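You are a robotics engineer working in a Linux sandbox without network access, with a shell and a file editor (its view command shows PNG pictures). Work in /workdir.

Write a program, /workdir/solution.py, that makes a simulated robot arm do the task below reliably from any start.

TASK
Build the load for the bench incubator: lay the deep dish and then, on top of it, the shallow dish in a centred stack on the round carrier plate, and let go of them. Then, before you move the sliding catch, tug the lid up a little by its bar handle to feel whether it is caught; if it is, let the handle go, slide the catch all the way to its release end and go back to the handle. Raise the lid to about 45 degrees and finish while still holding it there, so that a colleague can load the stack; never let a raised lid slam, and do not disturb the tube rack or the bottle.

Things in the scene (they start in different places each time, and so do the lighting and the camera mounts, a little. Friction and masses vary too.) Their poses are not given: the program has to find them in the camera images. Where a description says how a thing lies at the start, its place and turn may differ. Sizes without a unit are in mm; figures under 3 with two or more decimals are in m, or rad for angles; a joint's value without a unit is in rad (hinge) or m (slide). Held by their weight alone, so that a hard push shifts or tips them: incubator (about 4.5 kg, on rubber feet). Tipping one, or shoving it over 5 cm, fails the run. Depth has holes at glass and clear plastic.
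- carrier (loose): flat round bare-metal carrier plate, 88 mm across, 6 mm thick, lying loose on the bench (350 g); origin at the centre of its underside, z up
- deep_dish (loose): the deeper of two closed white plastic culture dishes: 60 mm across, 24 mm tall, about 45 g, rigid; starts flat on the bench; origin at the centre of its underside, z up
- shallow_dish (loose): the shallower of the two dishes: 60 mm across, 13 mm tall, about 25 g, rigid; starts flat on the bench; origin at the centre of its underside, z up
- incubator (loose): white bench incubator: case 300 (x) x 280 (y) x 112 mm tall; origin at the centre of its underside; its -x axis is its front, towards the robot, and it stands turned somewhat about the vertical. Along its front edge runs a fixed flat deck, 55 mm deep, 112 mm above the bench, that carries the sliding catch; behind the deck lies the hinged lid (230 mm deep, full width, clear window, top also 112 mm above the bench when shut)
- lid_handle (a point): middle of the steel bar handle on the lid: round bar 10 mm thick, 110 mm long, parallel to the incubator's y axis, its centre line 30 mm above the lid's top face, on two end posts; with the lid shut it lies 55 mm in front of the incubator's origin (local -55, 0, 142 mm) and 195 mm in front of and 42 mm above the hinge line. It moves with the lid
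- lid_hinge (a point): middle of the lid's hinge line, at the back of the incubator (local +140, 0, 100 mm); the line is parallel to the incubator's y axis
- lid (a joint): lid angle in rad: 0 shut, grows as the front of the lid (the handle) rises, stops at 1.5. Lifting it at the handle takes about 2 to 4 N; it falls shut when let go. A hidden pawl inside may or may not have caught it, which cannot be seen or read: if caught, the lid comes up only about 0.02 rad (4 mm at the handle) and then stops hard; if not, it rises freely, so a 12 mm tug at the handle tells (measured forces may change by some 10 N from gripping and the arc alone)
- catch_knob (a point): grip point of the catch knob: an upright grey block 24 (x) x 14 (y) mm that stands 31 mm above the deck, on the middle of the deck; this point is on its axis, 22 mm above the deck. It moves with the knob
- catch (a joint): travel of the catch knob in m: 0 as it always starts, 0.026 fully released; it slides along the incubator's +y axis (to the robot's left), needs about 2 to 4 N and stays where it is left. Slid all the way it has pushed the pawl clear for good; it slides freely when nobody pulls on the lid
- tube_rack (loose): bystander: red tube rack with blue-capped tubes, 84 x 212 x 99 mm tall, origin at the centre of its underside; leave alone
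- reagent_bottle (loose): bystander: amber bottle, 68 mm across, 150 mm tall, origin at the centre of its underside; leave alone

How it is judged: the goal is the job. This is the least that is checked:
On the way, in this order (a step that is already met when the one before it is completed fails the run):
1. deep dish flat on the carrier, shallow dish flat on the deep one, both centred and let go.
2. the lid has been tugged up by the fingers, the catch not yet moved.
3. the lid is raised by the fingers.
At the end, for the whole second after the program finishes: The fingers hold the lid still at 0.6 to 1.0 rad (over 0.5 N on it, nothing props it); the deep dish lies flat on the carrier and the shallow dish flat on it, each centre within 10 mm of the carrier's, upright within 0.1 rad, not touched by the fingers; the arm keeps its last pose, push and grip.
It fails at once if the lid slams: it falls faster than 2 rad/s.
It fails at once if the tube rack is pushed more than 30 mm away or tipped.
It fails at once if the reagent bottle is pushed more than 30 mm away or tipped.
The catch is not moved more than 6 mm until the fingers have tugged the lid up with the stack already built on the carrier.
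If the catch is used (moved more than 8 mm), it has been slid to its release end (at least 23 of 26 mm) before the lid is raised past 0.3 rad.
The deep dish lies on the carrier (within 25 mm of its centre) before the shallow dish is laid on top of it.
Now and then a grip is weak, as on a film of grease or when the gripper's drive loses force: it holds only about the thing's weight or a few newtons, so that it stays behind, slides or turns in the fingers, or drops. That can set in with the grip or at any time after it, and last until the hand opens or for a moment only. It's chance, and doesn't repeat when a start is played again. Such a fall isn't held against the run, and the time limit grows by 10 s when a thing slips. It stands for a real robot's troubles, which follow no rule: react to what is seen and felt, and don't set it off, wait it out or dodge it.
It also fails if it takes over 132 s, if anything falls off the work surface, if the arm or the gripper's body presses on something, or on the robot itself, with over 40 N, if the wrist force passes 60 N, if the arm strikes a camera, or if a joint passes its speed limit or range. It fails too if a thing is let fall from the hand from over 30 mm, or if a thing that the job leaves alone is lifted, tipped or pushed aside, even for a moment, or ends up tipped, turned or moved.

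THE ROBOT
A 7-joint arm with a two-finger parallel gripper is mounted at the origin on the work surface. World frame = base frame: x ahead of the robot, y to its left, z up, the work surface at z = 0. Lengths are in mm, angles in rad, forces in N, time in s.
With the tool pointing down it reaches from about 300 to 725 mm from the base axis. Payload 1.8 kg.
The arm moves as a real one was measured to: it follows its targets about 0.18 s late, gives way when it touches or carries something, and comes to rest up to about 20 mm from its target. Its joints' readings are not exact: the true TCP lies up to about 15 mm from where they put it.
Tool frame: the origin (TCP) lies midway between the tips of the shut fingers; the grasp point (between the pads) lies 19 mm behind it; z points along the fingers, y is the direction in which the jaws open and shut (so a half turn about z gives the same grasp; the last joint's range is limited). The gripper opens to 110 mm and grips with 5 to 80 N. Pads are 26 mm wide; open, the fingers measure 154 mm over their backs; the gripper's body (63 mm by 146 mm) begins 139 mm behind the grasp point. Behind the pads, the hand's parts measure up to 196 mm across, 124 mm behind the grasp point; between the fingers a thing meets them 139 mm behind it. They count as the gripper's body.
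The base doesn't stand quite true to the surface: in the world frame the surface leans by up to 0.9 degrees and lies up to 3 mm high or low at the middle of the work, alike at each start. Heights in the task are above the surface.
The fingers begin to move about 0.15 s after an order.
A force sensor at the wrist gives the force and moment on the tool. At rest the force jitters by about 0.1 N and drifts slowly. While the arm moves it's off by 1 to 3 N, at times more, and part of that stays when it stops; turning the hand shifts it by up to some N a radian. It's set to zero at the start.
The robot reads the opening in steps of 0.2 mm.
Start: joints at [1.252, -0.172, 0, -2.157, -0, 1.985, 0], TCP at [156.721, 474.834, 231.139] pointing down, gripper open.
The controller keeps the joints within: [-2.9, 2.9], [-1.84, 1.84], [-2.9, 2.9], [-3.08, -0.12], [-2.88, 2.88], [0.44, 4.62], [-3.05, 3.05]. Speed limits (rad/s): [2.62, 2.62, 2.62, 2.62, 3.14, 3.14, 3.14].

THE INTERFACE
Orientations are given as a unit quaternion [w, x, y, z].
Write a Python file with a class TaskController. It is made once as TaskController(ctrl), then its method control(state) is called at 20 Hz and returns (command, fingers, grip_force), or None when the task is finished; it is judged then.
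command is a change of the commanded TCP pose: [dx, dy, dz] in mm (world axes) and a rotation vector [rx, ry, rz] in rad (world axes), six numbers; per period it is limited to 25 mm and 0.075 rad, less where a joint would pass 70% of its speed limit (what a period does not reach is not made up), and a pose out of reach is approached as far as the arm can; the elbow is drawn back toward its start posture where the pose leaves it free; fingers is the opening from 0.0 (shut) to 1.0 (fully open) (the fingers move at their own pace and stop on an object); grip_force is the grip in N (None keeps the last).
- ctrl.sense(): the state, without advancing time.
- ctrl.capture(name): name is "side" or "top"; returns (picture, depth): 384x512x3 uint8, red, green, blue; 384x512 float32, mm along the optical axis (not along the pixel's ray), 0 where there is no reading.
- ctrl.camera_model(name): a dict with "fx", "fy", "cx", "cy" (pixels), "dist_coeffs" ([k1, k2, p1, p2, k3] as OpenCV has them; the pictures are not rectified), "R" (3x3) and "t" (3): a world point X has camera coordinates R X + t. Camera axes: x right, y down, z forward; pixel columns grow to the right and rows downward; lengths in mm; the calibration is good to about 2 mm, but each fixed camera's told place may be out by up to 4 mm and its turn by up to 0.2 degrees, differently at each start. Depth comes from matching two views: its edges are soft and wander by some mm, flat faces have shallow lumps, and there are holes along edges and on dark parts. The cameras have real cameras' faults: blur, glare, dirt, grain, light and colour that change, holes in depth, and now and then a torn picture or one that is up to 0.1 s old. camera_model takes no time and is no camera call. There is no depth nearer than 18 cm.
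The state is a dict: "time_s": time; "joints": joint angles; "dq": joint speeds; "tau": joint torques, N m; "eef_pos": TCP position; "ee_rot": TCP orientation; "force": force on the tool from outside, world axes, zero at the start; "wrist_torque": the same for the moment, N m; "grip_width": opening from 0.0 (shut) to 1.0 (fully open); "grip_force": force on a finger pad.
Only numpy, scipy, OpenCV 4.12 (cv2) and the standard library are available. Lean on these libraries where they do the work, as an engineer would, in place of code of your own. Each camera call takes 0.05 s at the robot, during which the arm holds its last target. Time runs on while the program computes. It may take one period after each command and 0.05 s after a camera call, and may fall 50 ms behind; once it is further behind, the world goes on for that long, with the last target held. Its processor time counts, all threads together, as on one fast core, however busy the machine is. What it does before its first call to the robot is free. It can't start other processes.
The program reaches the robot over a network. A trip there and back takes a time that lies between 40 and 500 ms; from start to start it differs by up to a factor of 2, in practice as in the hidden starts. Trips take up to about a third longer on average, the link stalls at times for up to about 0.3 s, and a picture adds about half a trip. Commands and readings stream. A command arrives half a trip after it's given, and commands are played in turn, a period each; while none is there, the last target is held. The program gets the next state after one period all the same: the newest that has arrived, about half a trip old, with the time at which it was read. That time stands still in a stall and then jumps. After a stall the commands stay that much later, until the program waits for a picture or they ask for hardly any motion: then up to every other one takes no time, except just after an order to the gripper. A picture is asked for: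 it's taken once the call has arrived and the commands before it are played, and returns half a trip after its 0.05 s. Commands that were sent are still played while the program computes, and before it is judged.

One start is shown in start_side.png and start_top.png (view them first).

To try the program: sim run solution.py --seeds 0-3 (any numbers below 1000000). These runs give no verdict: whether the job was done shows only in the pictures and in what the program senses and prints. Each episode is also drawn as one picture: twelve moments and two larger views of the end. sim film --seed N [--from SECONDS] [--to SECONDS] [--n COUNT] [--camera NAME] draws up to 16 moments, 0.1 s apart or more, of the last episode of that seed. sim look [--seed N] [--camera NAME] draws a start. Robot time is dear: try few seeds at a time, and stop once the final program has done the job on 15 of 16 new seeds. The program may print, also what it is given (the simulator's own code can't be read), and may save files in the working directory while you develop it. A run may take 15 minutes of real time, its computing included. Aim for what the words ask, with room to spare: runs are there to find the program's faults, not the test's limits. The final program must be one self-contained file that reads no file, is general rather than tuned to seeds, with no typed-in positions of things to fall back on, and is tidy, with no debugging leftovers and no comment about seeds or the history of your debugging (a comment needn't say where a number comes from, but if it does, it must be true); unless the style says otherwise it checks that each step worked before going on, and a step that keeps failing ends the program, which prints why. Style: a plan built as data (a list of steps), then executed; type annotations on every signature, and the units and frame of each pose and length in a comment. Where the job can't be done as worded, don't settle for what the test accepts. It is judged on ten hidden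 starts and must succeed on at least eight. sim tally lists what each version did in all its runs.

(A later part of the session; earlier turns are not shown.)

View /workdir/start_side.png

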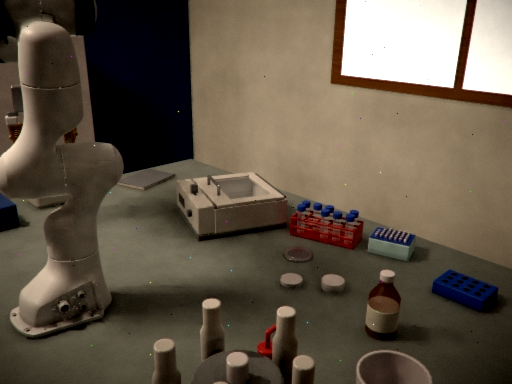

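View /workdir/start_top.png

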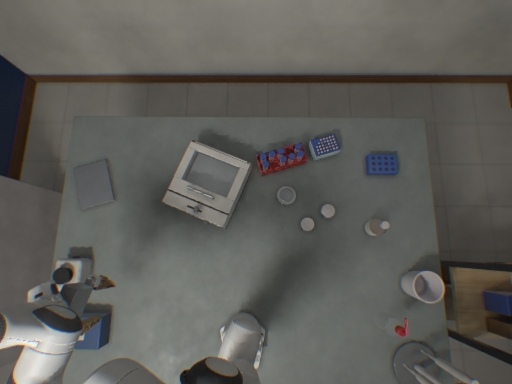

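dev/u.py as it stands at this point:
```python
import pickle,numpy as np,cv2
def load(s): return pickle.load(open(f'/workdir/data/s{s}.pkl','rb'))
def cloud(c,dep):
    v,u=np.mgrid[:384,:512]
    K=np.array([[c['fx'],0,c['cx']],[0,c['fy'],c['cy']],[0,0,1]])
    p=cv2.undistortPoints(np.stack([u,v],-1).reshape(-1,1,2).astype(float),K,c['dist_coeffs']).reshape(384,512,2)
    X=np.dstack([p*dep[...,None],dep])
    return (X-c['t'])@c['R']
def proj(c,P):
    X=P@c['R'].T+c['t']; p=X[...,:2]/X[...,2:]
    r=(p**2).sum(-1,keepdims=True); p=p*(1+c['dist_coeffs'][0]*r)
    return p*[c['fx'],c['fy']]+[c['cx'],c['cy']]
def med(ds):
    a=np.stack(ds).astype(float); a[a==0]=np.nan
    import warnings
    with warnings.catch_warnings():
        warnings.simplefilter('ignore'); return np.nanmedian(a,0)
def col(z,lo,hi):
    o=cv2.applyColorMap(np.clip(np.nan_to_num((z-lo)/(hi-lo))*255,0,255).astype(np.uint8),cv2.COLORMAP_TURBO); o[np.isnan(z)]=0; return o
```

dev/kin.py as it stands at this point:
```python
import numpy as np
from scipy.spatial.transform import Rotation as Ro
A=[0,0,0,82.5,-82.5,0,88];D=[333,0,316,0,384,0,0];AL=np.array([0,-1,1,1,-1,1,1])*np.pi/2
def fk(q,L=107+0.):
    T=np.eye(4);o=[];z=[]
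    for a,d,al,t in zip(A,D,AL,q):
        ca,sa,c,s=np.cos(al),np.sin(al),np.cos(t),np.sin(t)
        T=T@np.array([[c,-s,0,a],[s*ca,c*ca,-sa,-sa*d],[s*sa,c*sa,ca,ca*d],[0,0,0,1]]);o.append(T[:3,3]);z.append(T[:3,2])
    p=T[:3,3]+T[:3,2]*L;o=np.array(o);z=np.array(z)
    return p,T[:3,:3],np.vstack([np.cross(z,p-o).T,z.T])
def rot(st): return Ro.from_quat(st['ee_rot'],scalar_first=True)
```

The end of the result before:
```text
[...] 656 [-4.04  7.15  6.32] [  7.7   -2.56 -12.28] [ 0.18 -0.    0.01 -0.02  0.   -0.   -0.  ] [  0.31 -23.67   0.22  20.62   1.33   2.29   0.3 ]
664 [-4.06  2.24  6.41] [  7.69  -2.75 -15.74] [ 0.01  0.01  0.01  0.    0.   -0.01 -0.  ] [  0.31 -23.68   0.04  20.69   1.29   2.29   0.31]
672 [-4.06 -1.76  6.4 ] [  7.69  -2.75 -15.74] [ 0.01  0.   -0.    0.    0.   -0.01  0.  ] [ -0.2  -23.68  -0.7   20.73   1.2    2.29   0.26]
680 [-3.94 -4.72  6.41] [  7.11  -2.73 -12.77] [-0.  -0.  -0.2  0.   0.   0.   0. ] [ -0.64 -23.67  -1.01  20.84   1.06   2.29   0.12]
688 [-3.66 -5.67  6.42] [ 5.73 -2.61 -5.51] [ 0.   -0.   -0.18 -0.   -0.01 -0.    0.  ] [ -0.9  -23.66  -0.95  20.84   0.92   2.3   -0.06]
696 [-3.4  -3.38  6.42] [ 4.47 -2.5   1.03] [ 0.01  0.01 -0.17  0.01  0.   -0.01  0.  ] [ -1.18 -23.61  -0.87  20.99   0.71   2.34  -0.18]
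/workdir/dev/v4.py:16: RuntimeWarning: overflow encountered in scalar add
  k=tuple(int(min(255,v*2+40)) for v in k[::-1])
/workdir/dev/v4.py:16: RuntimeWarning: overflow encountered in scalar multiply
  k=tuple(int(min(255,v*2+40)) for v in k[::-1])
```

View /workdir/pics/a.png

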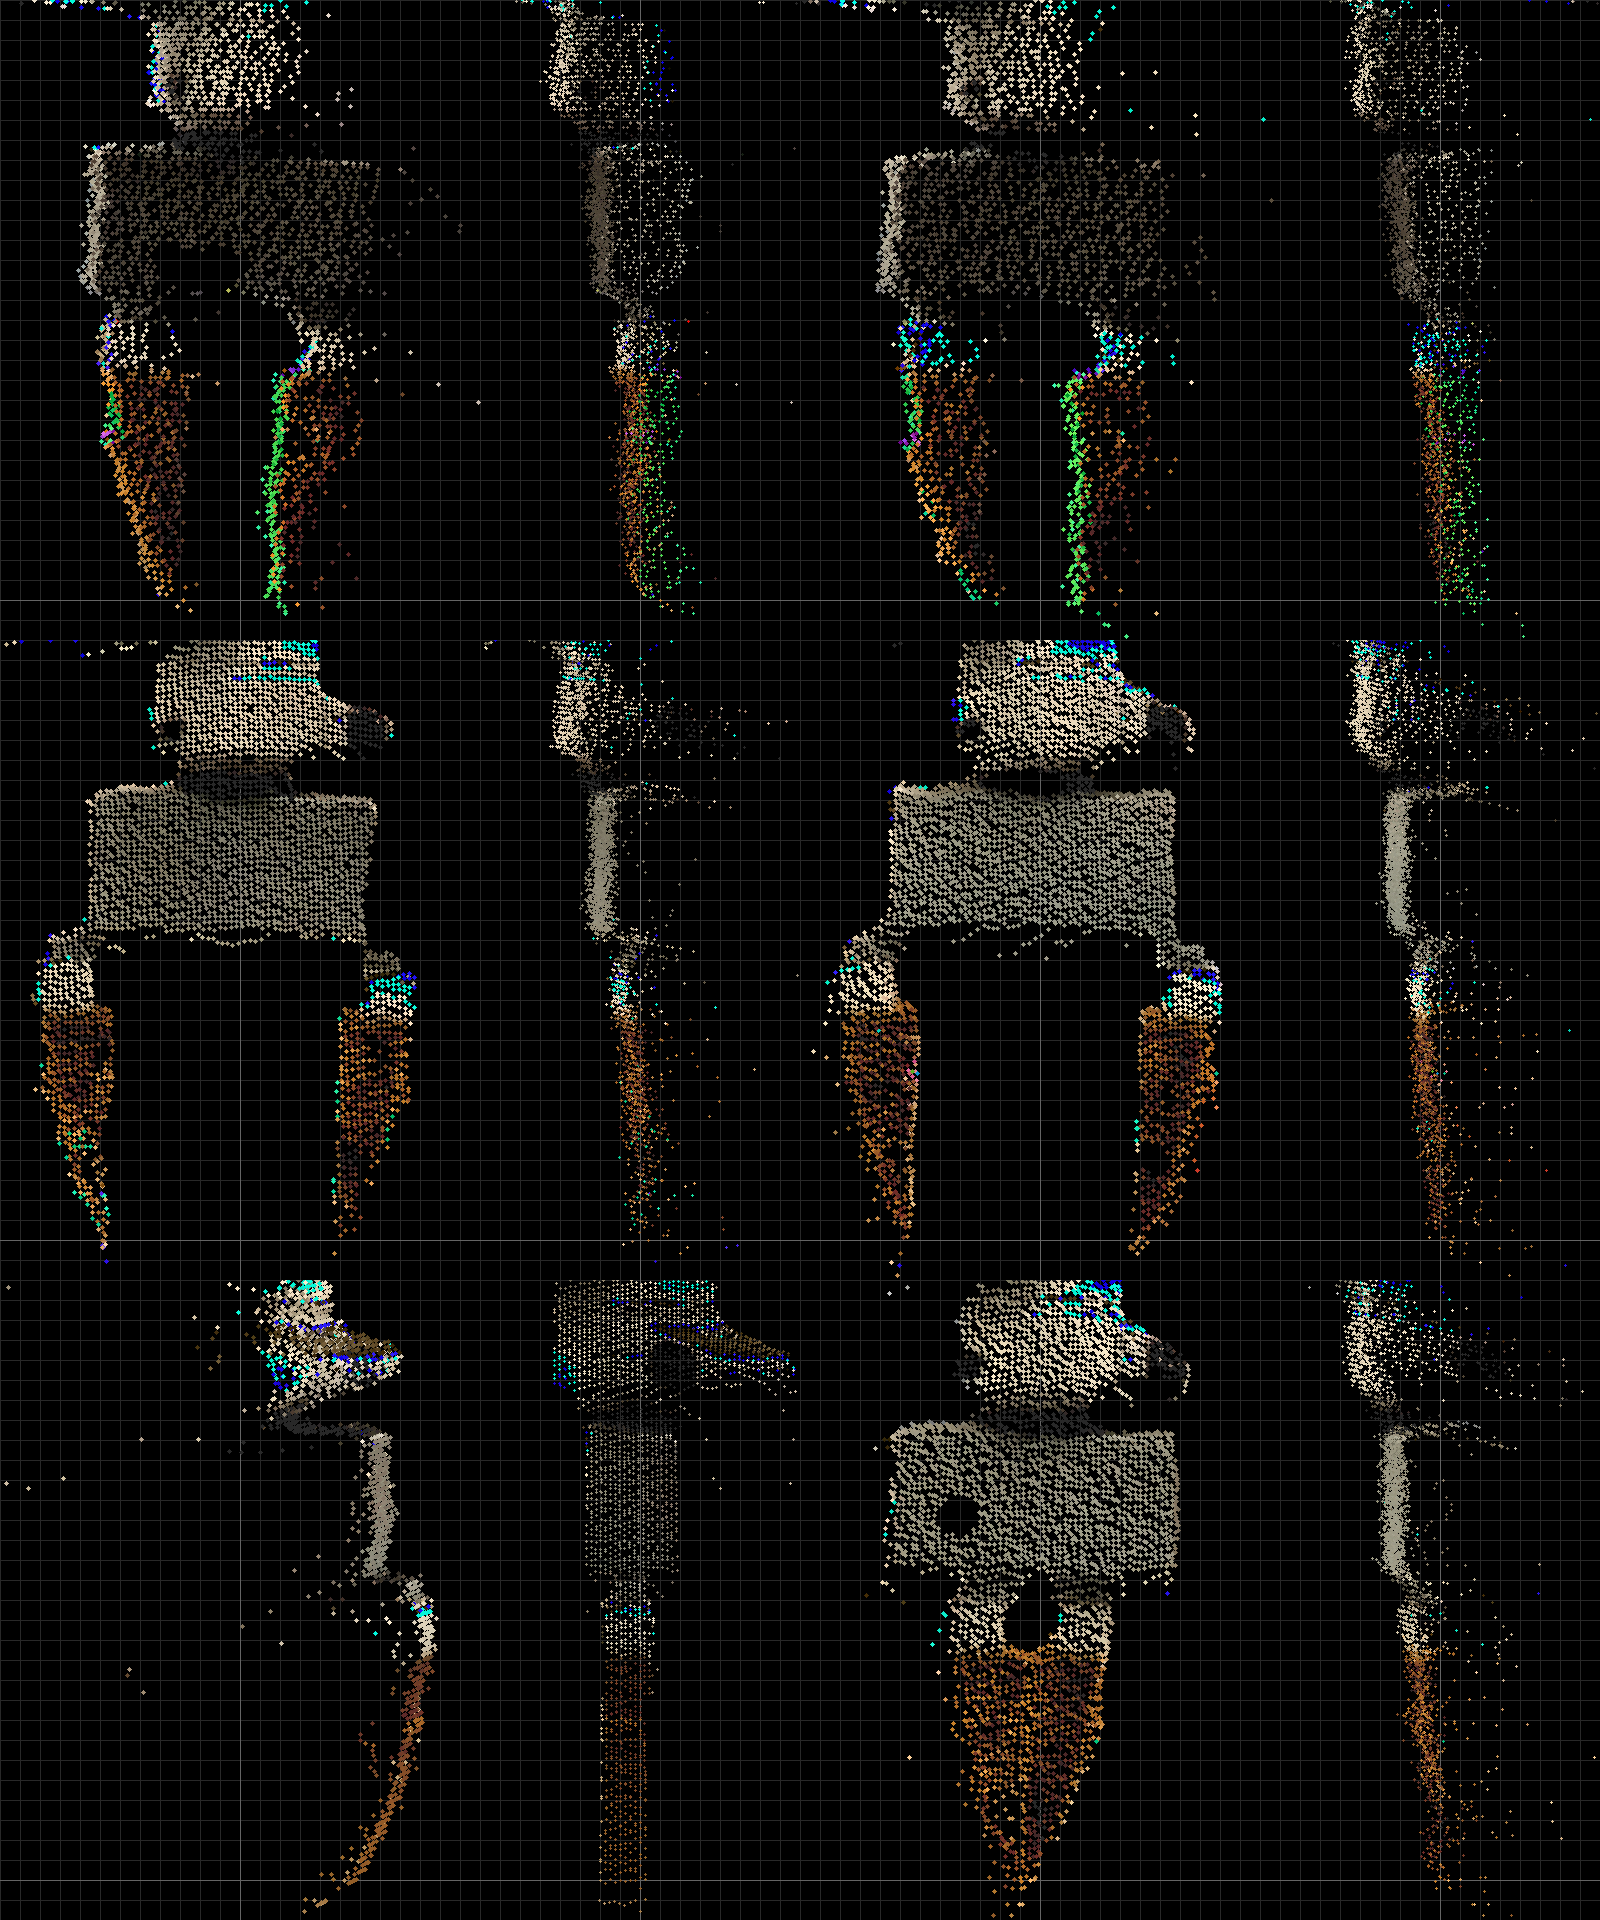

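```bash
cd /workdir/dev; cat > v5.py <<'E'
from u import *
def plane(P):
    m=(P[...,0]>250)&(P[...,0]<800)&(abs(P[...,1])<550)&(abs(P[...,2])<25); Q=P[m]; A=np.c_[Q[:,:2],np.ones(len(Q))]; k=np.ones(len(Q),bool)
    for t in(8,5,4,4,4): w=np.linalg.lstsq(A[k],Q[k,2],rcond=None)[0]; k=abs(A@w-Q[:,2])<t
    return w
rows=[]
for s in range(8):
    d=load(s); r=[]
    for n in('top','side'):
        c=d['cam'][n]; P=cloud(c,med([i[1] for i in d['img'][n]])); w=plane(P); print(s,n,(w*[1e3,1e3,1]).round(1),'%.1f'%(w@[550,0,1]),end='   ')
        if n=='side': continue
        x,y=np.meshgrid(np.arange(740,400,-1.),np.arange(50,-400,-1.),indexing='ij'); G=np.dstack([x,y,w[0]*x+w[1]*y+w[2]+10]); uv=proj(c,G).astype('f4')
        im=np.median([i[0] for i in d['img'][n]],0).astype('f4'); im=np.clip(im/np.percentile(im[150:250,240:330],99)*255,0,255).astype('u1')
        h=(P[...,2]-P[...,0]*w[0]-P[...,1]*w[1]-w[2]).astype('f4')
        r=[cv2.remap(im[...,::-1].copy(),uv,None,cv2.INTER_CUBIC),col(cv2.remap(h,uv,None,cv2.INTER_LINEAR),-5,28)]
    print(); rows.append(np.hstack(r))
cv2.imwrite('../pics/a.png',np.vstack([np.hstack(rows[i*2:i*2+2]) for i in range(4)]))
d=load(0); r=[]
for n in('side','top'):
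  D=[i[1] for i in d['img'][n]]; I=[i[0].astype(float).mean(2) for i in d['img'][n]]
  r.append(np.hstack([col(D[0]-D[1],-10,10),col(D[0]-D[3],-10,10),col(I[0]-I[3],-20,20)]))
cv2.imwrite('../pics/b.png',np.vstack(r))
E
python3 v5.py
```

View /workdir/pics/a.png

View /workdir/pics/b.png

```text
0 top [-4.4  9.7  1.2] -1.2   0 side [-7.3 11.7 -1.4] -5.4   
1 top [-5.6 12.3 -1. ] -4.0   1 side [-4.8  8.4 -2.8] -5.4   
2 top [-2.   8.5  2.9] 1.7   2 side [0.6 9.7 1.4] 1.7   
3 top [-4.6  6.3 -0.9] -3.4   3 side [-4.8  5.7 -2.9] -5.6   
4 top [-6.3  8.1  2.2] -1.2   4 side [-6.7 10.4  1.3] -2.4   
5 top [-4.   8.9  0.8] -1.4   5 side [-2.2 10.7  4. ] 2.8   
6 top [-3.9  5.2 -0.4] -2.5   6 side [-2.5  8.4  2.1] 0.7   
7 top [-2.1  7.4 -0.3] -1.5   7 side [-3.3  8.7 -0.9] -2.7
```

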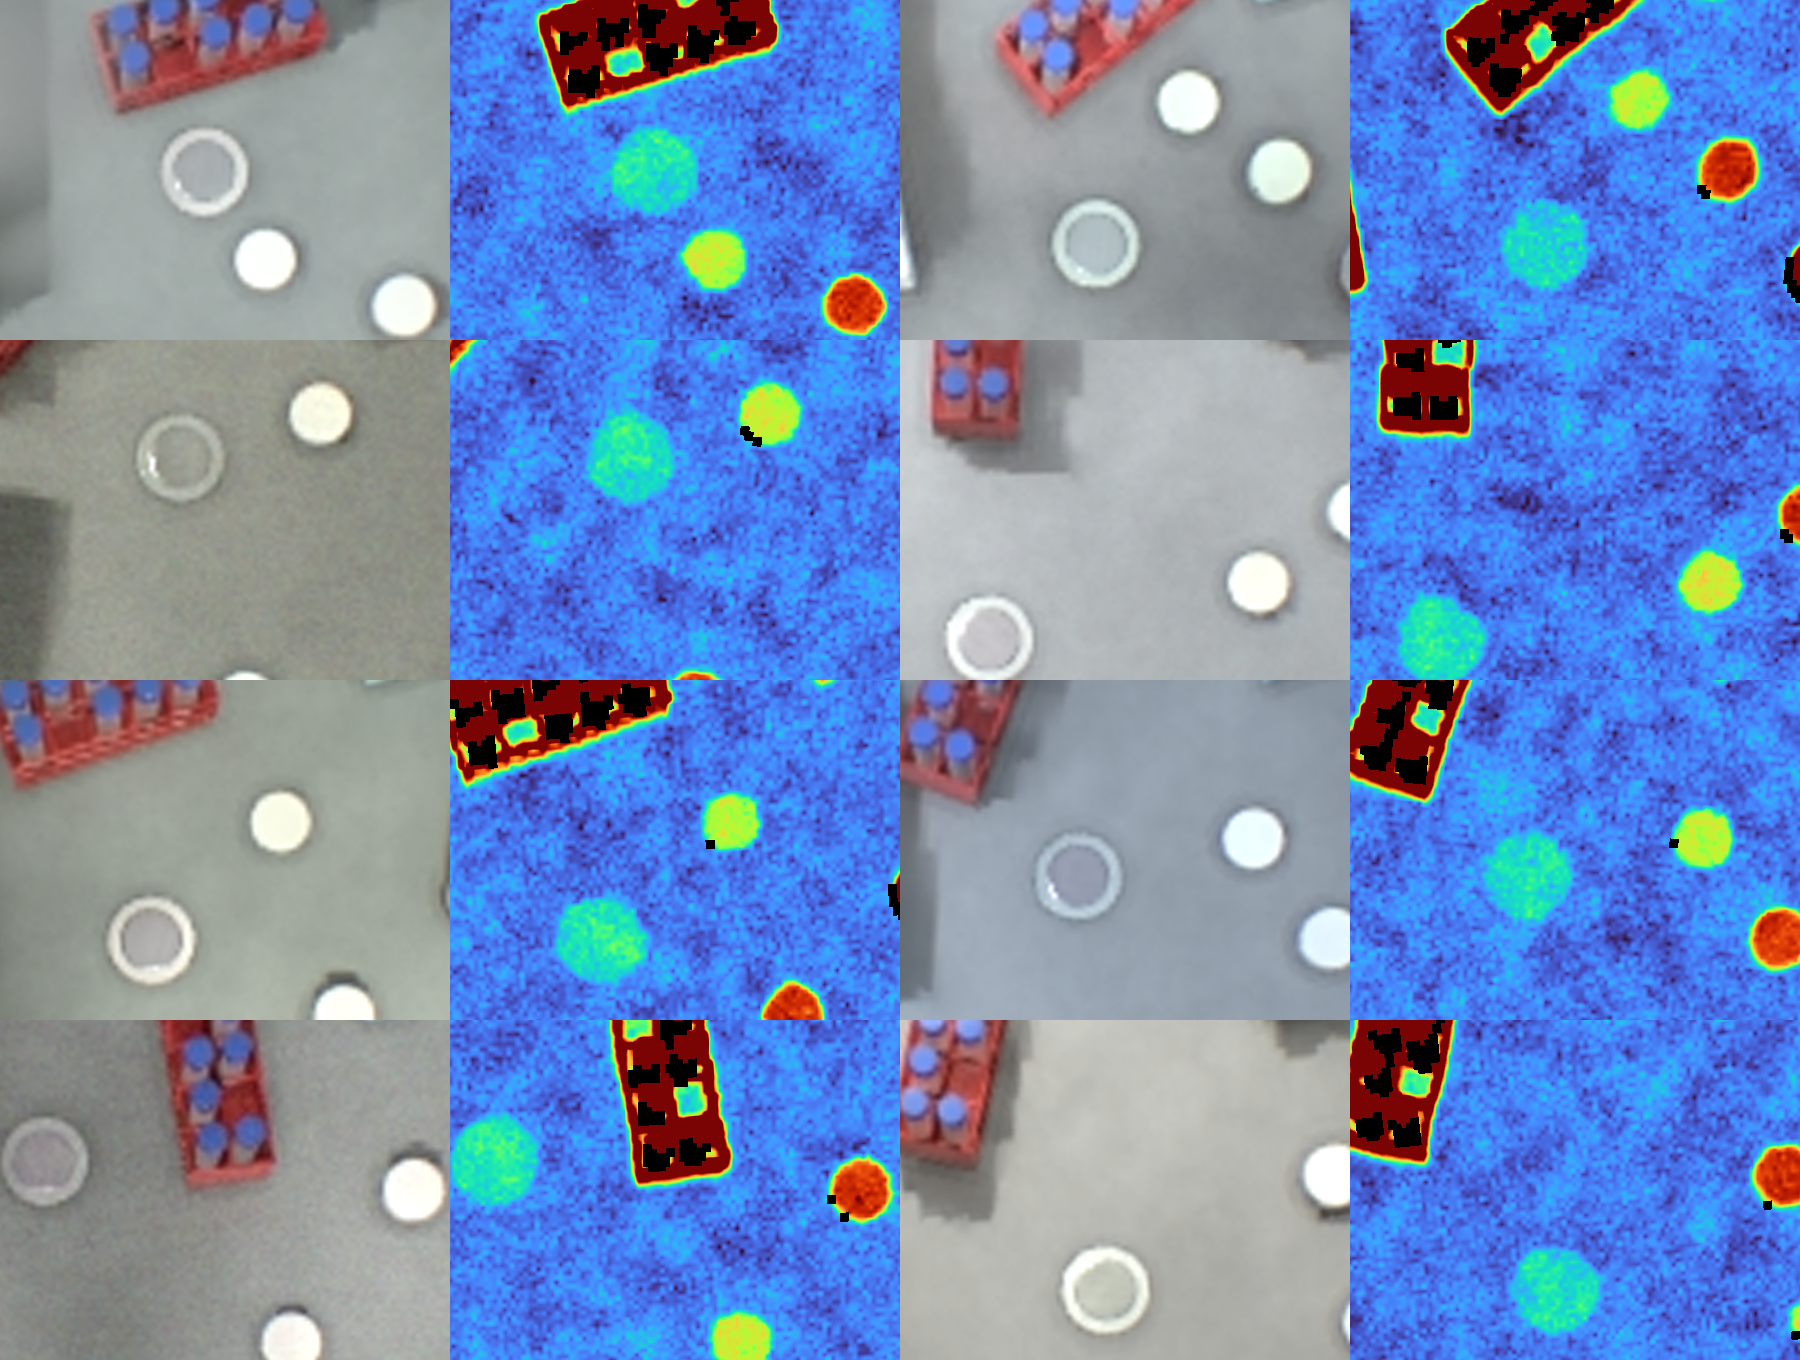

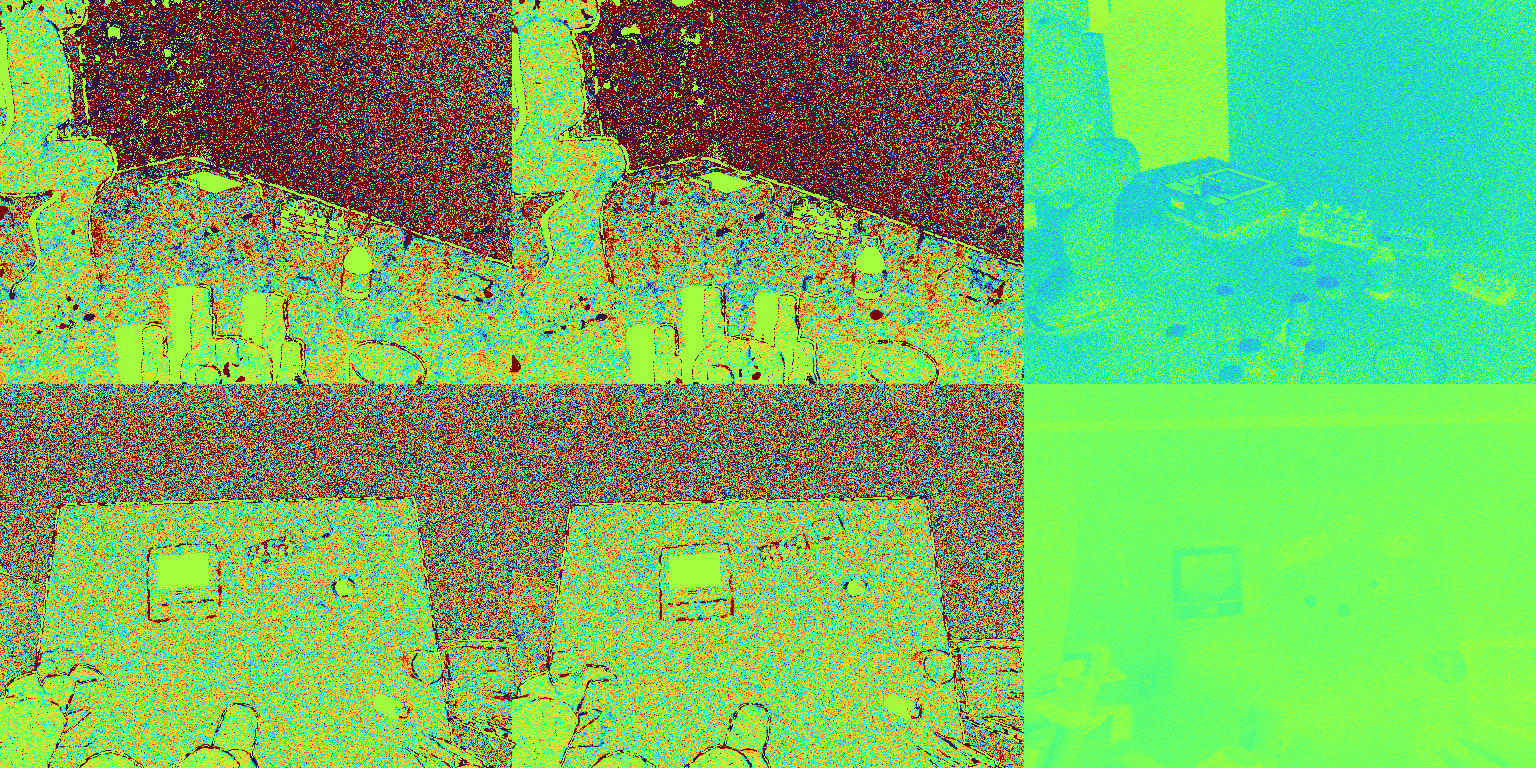

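```bash
cd /workdir/dev; cat > v6.py <<'E'
from u import *; from kin import *
d=pickle.load(open('../data/e1.pkl','rb'))
c=d['cam']['side']; ims=[]
for k,x0,ax in((3,-10,1),(3,-22,1),(5,60,0)):
    st,im=d['shots'][k]
    z,y=np.meshgrid(np.arange(-250,20,.25),np.arange(-110,110,.25) if ax else np.arange(-50,50,.25),indexing='ij')
    T=np.dstack([0*y+x0,y,z]) if ax else np.dstack([y,0*y+x0,z])
    uv=proj(c,T@rot(st).as_matrix().T+st['eef_pos']).astype('f4')
    o=cv2.remap((255*(im['side'][0][...,::-1]/255.)**.7).astype('u1'),uv,None,cv2.INTER_CUBIC)
    o[::40,::4]=(0,255,0); o[::4,::40]=(0,255,0); o[1000]=(255,0,0); o[:,o.shape[1]//2]=(255,0,0)
    ims.append(o)
cv2.imwrite('../pics/a.png',np.hstack([ims[0],ims[2]]))
cv2.imwrite('../pics/b.png',ims[1])
E
python3 v6.py
```

View /workdir/pics/a.png

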